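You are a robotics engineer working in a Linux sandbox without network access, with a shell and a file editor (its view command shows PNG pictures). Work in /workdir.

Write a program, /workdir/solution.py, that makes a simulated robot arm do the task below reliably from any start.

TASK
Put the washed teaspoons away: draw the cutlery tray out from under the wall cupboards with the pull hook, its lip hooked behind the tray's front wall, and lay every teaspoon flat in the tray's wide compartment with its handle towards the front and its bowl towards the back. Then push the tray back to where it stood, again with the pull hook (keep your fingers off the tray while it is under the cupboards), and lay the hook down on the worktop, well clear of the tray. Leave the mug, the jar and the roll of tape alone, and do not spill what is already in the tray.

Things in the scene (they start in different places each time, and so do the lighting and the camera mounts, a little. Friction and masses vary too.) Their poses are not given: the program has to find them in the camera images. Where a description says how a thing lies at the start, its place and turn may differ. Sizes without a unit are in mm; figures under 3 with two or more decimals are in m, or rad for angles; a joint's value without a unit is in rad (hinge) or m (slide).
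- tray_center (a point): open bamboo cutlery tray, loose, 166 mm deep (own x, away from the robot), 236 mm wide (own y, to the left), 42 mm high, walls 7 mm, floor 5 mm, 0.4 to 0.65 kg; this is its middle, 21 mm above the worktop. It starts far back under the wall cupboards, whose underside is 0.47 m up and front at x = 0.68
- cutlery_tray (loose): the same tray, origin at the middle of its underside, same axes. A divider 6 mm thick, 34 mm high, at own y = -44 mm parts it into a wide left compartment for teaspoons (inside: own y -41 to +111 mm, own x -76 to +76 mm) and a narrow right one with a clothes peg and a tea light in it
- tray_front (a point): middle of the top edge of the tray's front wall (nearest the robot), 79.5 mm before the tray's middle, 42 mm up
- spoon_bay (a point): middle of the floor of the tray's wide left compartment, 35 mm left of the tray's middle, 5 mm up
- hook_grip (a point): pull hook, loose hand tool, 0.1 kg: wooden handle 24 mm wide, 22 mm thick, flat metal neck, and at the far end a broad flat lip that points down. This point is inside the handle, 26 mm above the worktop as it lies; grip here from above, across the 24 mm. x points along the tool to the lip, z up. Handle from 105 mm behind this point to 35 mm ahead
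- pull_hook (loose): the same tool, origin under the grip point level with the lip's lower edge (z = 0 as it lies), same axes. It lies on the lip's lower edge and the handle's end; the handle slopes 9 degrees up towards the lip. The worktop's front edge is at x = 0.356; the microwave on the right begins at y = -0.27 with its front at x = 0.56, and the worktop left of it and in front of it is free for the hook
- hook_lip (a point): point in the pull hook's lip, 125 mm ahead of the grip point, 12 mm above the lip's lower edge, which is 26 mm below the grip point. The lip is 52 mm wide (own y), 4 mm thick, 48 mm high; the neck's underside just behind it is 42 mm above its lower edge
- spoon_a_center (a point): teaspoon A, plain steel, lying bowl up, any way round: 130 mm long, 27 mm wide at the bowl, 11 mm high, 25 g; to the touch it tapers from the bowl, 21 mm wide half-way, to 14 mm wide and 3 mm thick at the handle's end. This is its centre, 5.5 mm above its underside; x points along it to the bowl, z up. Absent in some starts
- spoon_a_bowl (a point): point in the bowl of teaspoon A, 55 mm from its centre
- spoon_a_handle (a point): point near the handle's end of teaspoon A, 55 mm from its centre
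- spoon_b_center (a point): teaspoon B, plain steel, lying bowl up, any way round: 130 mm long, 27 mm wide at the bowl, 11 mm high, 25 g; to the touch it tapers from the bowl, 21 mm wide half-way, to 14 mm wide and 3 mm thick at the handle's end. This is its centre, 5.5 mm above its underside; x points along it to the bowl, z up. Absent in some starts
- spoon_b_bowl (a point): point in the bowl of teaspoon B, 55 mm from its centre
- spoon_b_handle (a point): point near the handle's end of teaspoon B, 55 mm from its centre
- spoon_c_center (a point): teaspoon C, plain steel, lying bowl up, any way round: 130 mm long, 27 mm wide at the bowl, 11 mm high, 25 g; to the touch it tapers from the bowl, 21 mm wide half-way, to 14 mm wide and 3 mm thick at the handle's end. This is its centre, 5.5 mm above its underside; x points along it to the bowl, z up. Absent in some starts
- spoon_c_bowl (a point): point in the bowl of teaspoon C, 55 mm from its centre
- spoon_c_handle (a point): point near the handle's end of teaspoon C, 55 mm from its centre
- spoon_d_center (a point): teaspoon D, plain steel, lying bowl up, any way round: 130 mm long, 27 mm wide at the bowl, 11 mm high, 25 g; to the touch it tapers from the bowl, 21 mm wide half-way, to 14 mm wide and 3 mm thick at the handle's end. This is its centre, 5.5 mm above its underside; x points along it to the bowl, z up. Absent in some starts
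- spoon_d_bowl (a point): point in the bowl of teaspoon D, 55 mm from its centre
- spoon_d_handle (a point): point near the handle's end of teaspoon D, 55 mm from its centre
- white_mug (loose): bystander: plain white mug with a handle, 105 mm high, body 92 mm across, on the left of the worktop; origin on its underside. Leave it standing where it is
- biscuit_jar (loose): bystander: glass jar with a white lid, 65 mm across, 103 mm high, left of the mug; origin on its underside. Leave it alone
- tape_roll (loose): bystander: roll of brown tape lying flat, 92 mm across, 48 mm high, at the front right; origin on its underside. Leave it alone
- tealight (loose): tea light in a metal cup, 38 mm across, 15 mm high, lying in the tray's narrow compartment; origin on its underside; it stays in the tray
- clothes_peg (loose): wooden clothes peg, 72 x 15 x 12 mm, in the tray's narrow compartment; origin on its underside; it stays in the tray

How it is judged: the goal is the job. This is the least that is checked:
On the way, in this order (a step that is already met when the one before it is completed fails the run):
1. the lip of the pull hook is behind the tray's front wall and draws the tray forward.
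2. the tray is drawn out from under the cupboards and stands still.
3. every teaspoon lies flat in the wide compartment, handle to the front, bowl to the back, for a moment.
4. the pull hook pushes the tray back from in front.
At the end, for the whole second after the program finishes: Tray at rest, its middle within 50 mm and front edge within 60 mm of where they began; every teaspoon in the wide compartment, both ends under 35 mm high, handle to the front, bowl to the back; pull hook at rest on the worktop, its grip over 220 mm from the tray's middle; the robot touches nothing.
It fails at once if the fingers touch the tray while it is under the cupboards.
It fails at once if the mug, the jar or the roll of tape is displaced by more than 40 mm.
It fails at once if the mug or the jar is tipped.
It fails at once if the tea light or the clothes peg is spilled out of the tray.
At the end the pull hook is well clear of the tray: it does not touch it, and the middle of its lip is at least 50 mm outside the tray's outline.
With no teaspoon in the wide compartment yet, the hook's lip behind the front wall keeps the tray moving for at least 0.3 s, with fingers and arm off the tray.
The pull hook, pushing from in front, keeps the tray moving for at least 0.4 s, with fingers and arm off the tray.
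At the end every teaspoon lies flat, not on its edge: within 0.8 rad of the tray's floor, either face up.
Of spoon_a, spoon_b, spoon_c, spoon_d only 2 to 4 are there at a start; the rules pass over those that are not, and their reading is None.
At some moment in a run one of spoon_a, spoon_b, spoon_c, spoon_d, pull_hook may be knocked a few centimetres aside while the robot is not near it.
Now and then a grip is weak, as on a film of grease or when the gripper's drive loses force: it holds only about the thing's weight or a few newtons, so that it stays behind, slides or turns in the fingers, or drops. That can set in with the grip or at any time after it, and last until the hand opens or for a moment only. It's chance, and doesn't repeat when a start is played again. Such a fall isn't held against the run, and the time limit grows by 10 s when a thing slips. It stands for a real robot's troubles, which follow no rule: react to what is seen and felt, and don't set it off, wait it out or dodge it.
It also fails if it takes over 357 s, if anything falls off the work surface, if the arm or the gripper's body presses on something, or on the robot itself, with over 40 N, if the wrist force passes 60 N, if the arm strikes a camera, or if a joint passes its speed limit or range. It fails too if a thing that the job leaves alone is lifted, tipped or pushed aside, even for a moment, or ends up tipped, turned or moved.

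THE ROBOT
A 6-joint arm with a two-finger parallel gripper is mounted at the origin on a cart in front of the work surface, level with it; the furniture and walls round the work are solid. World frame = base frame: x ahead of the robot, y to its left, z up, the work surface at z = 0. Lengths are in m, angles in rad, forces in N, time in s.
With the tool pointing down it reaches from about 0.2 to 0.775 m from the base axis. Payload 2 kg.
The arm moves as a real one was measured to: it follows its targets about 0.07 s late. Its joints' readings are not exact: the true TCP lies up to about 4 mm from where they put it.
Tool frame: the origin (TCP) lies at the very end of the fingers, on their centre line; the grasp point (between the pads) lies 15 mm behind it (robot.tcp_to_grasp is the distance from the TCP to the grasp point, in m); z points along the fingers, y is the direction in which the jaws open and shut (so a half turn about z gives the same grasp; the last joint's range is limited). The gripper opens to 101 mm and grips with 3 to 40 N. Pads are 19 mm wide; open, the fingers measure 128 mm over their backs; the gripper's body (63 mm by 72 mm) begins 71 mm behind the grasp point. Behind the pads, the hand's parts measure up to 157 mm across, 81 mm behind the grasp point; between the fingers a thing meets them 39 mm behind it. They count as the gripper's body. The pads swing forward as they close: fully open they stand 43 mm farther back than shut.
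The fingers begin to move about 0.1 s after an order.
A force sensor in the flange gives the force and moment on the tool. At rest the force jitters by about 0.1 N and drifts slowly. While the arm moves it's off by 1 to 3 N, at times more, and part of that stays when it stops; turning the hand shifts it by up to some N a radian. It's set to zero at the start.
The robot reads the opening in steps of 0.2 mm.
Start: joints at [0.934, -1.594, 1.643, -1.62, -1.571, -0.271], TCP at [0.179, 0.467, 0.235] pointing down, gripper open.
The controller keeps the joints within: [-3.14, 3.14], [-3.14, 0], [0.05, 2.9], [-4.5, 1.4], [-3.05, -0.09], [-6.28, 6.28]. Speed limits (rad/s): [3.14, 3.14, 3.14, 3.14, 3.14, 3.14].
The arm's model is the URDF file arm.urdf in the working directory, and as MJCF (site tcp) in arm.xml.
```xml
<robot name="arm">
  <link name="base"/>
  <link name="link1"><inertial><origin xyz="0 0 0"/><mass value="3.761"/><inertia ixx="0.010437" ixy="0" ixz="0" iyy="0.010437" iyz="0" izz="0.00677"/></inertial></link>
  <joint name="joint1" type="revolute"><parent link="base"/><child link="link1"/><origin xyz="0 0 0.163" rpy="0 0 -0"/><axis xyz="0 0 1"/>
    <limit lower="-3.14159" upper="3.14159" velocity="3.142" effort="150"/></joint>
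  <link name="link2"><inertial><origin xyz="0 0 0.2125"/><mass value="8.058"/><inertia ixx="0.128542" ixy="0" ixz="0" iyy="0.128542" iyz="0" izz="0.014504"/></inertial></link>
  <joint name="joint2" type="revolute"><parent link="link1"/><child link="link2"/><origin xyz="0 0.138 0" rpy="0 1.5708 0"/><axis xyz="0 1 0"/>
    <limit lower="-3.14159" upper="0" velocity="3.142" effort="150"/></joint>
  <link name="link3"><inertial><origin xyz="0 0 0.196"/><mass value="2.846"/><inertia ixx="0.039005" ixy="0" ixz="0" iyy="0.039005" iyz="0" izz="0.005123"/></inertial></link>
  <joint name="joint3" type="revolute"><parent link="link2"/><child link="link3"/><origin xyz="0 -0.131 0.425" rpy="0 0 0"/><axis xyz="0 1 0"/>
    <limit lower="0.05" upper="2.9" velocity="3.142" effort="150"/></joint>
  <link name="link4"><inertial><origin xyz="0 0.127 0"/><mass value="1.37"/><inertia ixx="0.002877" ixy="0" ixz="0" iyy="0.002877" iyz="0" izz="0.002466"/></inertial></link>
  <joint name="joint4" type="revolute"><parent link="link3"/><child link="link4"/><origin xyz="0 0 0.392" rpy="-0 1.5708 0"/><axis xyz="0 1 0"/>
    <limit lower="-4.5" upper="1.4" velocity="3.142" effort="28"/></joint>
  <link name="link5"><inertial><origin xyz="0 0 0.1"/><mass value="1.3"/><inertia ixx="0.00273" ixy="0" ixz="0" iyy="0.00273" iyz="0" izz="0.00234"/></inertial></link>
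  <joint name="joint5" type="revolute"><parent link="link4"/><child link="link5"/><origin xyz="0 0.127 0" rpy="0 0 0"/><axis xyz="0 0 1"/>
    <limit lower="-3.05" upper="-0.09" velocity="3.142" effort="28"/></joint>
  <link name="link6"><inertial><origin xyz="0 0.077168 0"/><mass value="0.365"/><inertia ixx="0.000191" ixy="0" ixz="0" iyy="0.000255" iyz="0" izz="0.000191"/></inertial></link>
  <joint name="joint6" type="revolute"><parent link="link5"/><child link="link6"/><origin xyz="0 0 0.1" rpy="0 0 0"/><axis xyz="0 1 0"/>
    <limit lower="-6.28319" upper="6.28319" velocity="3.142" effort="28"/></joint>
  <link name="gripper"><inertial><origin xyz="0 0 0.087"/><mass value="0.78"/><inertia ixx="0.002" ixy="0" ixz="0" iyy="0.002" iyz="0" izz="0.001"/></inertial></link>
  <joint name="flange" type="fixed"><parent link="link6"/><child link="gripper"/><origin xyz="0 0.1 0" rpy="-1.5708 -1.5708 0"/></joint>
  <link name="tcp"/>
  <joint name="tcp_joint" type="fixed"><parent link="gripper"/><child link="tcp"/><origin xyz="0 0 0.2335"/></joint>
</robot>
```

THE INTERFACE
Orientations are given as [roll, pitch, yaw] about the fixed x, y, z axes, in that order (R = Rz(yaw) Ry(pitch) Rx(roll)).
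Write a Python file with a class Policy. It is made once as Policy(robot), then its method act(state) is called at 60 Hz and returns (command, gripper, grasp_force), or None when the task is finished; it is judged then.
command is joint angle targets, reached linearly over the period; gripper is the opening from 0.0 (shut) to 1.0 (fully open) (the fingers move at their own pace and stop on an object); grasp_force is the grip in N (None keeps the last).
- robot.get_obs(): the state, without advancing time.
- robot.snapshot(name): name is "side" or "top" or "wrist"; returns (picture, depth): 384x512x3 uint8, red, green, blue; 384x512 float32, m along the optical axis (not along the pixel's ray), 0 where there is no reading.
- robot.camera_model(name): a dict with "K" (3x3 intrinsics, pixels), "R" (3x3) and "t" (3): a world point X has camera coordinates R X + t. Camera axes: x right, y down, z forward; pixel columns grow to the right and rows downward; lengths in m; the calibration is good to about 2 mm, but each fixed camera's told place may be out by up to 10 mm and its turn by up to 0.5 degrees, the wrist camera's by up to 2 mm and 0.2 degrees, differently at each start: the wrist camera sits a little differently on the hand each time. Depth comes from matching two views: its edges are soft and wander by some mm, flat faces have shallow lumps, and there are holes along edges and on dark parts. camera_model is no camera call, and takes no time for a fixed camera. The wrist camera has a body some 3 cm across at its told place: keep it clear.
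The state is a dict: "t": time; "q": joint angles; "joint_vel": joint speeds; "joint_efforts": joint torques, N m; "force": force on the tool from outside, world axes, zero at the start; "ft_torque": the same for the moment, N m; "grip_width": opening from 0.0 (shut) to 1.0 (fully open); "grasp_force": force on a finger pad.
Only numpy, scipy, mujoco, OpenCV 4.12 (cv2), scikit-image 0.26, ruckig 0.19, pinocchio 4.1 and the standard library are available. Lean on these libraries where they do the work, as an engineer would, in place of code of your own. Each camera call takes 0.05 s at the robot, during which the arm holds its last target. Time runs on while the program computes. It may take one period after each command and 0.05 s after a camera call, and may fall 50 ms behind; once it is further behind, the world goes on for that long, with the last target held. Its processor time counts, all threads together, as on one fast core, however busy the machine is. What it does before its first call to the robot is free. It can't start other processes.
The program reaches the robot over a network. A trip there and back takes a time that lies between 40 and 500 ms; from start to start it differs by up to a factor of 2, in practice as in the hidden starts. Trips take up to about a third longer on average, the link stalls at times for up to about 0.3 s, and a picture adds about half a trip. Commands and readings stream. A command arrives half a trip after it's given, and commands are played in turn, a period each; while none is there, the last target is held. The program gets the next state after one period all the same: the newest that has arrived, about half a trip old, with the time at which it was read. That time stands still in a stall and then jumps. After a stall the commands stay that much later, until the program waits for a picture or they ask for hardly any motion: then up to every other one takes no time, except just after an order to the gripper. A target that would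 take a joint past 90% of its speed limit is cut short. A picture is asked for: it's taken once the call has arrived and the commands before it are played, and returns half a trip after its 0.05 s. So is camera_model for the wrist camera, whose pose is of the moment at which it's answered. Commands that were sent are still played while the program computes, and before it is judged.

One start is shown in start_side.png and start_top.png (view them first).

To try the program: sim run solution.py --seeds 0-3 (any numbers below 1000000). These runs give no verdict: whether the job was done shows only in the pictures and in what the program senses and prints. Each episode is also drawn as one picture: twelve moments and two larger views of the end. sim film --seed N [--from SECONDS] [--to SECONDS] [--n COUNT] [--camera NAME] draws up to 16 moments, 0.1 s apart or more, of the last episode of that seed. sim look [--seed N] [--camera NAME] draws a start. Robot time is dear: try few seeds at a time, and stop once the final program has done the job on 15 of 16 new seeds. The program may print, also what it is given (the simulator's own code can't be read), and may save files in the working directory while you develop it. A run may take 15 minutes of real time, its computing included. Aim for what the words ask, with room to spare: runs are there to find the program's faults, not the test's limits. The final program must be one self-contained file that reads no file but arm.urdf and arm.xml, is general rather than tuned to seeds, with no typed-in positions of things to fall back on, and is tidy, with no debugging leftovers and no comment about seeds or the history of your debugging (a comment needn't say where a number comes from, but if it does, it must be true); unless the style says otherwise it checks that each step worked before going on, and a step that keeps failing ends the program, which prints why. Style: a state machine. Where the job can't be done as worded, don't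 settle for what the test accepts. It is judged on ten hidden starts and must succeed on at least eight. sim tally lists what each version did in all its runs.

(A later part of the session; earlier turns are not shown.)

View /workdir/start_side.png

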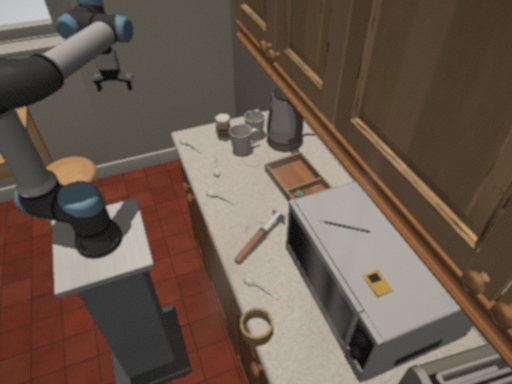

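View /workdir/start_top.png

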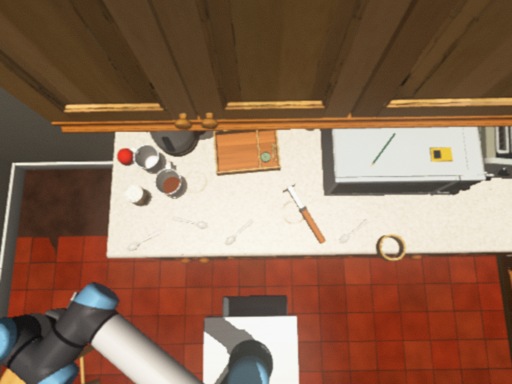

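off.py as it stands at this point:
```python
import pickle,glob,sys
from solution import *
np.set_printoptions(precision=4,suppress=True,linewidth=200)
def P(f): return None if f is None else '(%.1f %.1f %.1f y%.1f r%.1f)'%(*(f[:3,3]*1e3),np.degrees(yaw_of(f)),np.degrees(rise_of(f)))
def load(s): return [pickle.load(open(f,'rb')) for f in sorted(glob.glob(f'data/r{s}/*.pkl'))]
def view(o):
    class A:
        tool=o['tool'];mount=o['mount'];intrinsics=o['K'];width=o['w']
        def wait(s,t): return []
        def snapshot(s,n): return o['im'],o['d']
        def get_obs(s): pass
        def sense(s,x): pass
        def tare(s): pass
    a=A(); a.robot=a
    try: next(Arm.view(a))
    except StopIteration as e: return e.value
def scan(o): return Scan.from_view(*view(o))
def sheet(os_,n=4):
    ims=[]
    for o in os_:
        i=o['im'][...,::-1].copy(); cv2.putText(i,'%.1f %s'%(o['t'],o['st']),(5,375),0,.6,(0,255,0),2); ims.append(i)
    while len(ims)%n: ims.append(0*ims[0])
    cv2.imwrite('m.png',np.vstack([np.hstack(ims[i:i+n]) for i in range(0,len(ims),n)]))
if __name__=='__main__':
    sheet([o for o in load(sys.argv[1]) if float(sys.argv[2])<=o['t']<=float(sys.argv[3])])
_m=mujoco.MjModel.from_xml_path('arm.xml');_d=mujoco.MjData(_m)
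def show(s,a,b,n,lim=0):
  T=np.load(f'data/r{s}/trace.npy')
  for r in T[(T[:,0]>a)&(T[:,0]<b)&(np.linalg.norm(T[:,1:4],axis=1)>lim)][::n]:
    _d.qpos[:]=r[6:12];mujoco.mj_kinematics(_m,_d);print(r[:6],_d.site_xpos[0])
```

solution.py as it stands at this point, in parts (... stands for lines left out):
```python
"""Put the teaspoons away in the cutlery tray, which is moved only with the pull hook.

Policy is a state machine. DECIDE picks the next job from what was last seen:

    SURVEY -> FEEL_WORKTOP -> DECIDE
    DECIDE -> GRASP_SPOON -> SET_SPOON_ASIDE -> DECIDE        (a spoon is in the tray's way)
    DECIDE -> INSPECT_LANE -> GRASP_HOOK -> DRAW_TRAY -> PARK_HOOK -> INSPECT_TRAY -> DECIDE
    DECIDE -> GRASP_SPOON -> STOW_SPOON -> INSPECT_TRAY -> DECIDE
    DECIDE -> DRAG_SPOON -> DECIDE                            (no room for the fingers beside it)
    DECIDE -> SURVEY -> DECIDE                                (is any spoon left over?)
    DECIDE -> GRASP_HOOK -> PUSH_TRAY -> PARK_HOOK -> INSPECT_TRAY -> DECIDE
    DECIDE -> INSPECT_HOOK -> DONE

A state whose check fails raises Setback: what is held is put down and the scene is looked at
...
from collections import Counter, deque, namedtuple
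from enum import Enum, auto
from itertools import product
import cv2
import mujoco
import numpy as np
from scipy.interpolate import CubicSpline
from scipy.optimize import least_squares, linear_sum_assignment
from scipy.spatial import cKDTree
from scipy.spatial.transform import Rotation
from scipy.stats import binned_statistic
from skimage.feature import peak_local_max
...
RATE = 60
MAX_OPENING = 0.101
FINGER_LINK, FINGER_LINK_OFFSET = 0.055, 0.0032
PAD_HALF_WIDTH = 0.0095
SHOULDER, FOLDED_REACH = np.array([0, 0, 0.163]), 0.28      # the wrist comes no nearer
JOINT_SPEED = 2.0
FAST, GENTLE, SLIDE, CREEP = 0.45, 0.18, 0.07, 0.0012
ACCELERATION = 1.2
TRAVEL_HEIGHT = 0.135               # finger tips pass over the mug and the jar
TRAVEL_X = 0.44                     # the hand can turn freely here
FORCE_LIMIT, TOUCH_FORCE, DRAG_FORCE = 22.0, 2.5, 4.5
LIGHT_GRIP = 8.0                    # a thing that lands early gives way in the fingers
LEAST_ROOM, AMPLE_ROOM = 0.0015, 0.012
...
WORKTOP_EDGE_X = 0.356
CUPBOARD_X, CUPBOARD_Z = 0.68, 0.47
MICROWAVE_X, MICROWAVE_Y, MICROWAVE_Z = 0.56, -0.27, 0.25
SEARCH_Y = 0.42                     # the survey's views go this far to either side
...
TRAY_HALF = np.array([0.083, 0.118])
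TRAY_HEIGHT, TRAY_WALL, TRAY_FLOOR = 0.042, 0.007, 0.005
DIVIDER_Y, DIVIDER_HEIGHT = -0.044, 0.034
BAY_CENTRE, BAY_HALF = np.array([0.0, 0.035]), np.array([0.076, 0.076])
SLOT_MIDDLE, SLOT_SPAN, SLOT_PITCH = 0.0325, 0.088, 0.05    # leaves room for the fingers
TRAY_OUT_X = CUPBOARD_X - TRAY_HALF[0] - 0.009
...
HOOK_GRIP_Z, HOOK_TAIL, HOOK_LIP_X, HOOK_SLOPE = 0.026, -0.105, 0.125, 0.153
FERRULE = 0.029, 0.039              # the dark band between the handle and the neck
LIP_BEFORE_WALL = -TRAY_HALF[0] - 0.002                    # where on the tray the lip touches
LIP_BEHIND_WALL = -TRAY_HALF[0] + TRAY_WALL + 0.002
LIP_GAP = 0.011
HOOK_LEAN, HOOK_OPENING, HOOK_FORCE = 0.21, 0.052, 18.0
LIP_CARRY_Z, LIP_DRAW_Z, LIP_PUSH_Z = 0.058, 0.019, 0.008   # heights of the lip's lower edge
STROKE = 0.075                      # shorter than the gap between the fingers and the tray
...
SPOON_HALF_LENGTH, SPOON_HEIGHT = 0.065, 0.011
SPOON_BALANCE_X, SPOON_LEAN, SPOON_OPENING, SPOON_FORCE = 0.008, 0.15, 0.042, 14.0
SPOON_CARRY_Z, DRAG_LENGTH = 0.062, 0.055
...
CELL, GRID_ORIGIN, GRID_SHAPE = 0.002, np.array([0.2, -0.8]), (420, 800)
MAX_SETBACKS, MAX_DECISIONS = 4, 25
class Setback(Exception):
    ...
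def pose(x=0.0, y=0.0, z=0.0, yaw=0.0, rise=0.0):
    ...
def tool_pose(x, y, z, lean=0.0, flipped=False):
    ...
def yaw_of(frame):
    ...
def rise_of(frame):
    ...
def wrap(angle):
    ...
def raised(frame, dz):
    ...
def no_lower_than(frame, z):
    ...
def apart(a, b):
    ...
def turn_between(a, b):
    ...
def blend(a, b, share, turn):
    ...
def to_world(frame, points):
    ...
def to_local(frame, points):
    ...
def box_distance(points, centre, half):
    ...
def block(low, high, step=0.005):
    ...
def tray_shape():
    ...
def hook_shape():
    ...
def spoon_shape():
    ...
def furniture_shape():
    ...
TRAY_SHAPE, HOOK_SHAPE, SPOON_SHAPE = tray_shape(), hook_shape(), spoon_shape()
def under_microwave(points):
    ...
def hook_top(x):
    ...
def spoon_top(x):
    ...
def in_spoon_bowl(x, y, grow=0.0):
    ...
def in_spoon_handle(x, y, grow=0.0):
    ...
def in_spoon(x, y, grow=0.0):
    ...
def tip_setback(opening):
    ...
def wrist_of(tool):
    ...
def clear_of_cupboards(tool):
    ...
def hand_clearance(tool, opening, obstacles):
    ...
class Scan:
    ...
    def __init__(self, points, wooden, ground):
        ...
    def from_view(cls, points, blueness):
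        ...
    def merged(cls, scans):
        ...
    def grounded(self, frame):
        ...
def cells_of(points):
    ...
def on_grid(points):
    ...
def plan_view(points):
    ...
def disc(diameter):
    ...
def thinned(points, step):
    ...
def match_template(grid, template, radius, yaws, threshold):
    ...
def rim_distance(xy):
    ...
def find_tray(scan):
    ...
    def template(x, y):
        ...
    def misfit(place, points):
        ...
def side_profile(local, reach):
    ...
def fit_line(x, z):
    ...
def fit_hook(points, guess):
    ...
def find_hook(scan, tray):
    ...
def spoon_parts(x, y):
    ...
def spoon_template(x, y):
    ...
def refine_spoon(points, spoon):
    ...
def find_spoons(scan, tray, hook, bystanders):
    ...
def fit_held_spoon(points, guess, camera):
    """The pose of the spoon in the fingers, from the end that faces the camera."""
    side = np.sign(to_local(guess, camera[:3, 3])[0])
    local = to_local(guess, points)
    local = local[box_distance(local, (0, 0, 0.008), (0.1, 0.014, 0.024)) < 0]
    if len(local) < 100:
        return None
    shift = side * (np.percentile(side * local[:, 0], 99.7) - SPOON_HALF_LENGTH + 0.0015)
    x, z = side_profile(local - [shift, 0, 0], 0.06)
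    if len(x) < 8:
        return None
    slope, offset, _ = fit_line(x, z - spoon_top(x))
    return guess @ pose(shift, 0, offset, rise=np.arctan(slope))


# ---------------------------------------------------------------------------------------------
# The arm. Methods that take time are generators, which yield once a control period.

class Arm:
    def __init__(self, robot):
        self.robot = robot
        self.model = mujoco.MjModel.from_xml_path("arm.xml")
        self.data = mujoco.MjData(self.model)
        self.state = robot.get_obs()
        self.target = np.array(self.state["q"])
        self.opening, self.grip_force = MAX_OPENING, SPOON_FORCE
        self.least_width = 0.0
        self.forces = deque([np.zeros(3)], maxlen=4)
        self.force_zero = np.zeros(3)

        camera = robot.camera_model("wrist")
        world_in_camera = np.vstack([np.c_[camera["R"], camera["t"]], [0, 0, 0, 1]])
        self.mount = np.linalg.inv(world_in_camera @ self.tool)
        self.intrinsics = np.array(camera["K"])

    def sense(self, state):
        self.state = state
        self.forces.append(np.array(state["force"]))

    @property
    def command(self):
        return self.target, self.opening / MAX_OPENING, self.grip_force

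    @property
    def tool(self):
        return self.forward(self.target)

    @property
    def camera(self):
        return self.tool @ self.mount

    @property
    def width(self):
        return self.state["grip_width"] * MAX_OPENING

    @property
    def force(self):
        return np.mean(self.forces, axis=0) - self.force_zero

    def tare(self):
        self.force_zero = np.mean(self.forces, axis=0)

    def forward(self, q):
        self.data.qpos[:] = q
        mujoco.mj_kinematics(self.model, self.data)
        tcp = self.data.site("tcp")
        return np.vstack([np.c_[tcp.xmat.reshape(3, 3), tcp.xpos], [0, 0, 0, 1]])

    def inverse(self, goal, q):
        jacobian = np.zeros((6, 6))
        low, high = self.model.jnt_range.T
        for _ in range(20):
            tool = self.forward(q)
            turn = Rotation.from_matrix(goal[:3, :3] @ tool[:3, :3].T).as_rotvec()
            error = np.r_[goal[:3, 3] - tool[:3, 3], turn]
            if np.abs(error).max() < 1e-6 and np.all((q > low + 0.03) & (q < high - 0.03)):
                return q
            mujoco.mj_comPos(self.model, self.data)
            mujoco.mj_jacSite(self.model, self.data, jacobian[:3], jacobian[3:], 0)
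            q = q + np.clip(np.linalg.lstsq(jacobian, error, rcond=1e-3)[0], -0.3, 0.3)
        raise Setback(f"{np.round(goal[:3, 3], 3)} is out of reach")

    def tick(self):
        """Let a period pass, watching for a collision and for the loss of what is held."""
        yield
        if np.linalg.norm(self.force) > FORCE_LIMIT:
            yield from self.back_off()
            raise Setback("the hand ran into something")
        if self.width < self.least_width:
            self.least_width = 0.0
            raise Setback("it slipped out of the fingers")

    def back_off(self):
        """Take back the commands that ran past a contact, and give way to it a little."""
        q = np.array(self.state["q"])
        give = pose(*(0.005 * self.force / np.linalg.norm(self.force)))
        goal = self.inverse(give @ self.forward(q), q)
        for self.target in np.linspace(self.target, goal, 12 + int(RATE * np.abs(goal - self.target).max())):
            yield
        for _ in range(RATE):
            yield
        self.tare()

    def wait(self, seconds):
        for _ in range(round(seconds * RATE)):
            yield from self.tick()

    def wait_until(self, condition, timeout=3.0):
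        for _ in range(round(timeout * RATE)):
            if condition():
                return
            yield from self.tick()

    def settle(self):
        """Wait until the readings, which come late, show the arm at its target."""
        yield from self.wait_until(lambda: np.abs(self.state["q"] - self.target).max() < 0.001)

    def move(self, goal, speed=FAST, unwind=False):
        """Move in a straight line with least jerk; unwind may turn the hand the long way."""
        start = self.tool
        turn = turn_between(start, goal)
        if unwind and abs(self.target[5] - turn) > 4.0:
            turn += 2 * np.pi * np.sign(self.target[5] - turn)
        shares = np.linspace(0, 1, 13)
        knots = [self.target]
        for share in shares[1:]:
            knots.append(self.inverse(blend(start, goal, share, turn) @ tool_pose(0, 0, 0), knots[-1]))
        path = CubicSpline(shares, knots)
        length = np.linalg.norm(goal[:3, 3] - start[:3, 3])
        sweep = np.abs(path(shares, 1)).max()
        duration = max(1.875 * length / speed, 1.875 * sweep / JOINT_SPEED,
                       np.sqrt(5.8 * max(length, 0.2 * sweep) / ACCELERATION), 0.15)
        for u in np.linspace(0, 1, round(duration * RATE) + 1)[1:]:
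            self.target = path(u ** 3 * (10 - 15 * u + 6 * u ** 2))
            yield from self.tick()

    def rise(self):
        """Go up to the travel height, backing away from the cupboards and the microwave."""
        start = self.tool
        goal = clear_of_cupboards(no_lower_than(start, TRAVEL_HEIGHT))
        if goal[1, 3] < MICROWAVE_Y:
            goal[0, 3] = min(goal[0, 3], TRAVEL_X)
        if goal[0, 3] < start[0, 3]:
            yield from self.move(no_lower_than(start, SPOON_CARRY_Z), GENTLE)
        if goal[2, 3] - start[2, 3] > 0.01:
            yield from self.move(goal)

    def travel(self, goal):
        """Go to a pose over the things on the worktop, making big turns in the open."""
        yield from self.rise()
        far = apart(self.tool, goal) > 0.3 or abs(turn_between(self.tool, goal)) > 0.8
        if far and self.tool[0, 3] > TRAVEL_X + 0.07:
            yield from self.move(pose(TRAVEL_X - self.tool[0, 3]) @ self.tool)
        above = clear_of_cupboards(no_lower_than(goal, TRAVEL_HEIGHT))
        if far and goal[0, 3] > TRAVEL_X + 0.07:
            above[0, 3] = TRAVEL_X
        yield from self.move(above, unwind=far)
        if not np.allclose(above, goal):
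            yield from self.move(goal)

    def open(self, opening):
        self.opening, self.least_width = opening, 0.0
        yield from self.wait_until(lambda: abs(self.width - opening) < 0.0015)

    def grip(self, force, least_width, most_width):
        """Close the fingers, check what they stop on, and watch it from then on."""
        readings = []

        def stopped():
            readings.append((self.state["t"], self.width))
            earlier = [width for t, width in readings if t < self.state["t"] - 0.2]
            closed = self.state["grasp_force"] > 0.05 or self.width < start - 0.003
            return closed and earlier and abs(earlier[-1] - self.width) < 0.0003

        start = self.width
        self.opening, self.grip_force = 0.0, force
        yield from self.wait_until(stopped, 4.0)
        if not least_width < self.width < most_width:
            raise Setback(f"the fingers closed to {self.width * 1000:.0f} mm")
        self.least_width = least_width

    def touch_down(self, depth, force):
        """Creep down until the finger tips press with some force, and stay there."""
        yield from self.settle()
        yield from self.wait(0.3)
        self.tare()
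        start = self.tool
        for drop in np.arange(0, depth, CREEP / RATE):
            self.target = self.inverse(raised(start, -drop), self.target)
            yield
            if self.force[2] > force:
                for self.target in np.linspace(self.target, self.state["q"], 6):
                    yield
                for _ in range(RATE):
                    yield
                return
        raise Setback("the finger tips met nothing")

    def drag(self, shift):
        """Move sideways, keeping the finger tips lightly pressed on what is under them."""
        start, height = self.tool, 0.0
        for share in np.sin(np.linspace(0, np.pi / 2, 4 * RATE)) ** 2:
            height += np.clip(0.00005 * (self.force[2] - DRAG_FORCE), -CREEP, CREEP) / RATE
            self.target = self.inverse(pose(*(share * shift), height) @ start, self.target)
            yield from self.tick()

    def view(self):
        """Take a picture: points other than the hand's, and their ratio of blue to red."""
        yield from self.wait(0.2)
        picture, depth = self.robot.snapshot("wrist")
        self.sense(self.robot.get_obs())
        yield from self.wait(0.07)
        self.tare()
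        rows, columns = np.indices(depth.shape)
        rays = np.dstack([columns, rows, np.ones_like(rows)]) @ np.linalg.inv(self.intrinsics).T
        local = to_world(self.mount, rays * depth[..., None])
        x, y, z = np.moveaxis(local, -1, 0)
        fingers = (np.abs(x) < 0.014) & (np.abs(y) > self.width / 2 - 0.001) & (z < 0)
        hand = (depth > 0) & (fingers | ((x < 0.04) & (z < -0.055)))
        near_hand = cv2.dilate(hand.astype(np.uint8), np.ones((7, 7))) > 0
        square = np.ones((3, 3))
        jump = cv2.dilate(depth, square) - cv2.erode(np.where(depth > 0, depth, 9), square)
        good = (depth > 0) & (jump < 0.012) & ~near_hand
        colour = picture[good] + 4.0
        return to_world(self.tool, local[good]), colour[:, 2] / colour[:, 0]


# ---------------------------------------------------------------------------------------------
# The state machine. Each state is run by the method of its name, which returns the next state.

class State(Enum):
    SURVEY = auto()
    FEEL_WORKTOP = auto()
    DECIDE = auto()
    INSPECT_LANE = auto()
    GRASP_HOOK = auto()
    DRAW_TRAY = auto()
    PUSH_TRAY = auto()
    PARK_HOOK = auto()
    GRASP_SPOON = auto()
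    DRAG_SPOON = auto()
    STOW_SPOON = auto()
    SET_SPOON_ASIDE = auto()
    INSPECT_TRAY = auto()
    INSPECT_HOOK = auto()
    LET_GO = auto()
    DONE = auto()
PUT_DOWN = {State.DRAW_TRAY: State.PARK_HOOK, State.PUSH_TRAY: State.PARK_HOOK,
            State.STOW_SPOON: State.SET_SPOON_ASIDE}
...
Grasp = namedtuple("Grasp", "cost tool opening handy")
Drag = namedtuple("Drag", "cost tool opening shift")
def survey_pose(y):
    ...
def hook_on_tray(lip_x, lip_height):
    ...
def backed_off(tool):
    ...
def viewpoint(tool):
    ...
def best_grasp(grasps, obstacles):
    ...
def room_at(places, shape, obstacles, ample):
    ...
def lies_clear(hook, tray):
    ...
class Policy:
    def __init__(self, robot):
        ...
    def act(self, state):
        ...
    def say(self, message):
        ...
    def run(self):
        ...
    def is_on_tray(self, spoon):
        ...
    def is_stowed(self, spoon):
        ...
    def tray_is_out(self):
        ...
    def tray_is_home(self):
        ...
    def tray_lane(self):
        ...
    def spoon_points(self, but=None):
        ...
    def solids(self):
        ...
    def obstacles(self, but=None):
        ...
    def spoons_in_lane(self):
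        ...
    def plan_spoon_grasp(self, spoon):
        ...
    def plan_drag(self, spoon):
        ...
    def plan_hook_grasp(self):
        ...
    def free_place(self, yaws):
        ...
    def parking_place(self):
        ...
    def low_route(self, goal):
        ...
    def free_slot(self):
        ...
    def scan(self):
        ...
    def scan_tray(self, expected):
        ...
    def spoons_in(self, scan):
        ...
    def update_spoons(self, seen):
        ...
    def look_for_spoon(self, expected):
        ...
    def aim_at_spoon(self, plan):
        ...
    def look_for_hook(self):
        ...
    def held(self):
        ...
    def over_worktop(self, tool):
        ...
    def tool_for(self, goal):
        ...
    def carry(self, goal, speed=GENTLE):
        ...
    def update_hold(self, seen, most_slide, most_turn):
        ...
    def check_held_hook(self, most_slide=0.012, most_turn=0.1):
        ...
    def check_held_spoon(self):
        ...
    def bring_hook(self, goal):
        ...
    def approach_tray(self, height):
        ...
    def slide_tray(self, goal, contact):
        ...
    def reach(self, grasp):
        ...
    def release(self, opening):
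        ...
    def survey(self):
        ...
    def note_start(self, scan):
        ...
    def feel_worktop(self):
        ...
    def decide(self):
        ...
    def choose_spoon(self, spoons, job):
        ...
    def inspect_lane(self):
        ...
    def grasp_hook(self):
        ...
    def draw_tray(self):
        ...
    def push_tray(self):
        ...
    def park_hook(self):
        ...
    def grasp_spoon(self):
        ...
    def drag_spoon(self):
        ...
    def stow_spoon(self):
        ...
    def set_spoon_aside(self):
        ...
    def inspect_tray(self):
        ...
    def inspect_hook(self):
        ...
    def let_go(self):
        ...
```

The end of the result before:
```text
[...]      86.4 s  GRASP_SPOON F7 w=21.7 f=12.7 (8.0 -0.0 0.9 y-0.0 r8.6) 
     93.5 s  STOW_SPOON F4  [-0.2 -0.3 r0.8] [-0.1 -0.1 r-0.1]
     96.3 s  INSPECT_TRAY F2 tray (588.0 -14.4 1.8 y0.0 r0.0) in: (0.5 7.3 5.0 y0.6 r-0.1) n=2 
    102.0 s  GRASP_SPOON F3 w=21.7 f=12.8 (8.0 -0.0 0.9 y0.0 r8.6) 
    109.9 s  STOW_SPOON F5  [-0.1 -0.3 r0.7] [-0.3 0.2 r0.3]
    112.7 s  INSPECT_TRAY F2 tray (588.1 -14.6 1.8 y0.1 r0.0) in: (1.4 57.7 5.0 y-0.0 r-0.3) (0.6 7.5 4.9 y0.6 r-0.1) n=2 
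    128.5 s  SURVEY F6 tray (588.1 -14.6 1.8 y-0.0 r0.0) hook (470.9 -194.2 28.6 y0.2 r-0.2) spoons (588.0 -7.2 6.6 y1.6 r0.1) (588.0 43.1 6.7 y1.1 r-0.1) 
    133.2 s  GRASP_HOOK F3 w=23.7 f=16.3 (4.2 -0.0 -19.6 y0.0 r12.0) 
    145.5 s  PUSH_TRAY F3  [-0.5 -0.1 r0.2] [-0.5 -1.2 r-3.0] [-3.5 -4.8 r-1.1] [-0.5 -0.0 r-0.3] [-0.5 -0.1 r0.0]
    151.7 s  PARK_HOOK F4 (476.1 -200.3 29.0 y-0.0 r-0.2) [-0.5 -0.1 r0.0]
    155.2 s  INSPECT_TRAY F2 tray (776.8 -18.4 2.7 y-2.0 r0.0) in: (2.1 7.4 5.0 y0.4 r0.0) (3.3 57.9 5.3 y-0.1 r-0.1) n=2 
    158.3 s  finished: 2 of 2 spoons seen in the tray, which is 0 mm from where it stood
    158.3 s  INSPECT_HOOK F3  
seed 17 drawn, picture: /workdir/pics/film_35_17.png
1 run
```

```bash
cd /workdir; for s in $(seq 20 43); do sim look --seed $s --camera top; done | awk '{print $2}' > l.txt; python - <<'E'
import cv2,numpy as np
im=[cv2.resize(cv2.imread(f.strip())[105:275,95:415],None,fx=1.5,fy=1.5,interpolation=2) for f in open('l.txt')]
for i,x in enumerate(im): cv2.putText(x,str(20+i),(400,60),0,.8,(0,0,255),2)
cv2.imwrite('m2.png',np.vstack([np.hstack(im[i:i+4]) for i in range(0,24,4)]))
from off import *
r=[]
o=[o for o in load(8) if o['st']=='STOW_SPOON'][0]
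I=np.zeros((700,1024,3),np.uint8); F=o['fx']; F=F[F[:,2]<.3]; F=np.vstack([F,to_world(o['tray'],TRAY_SHAPE)]); F=F[np.argsort(F[:,2])]
C=cv2.applyColorMap(np.clip(F[:,2]/.12*255,0,255).astype(np.uint8),2)[:,0]
for p,c in zip(F,C): cv2.circle(I,(int((.35-p[1])*2000),int((.75-p[0])*2000)),2,c.tolist(),-1)
cv2.imwrite('m.png',I)
E
```

View /workdir/m2.png

View /workdir/m.png

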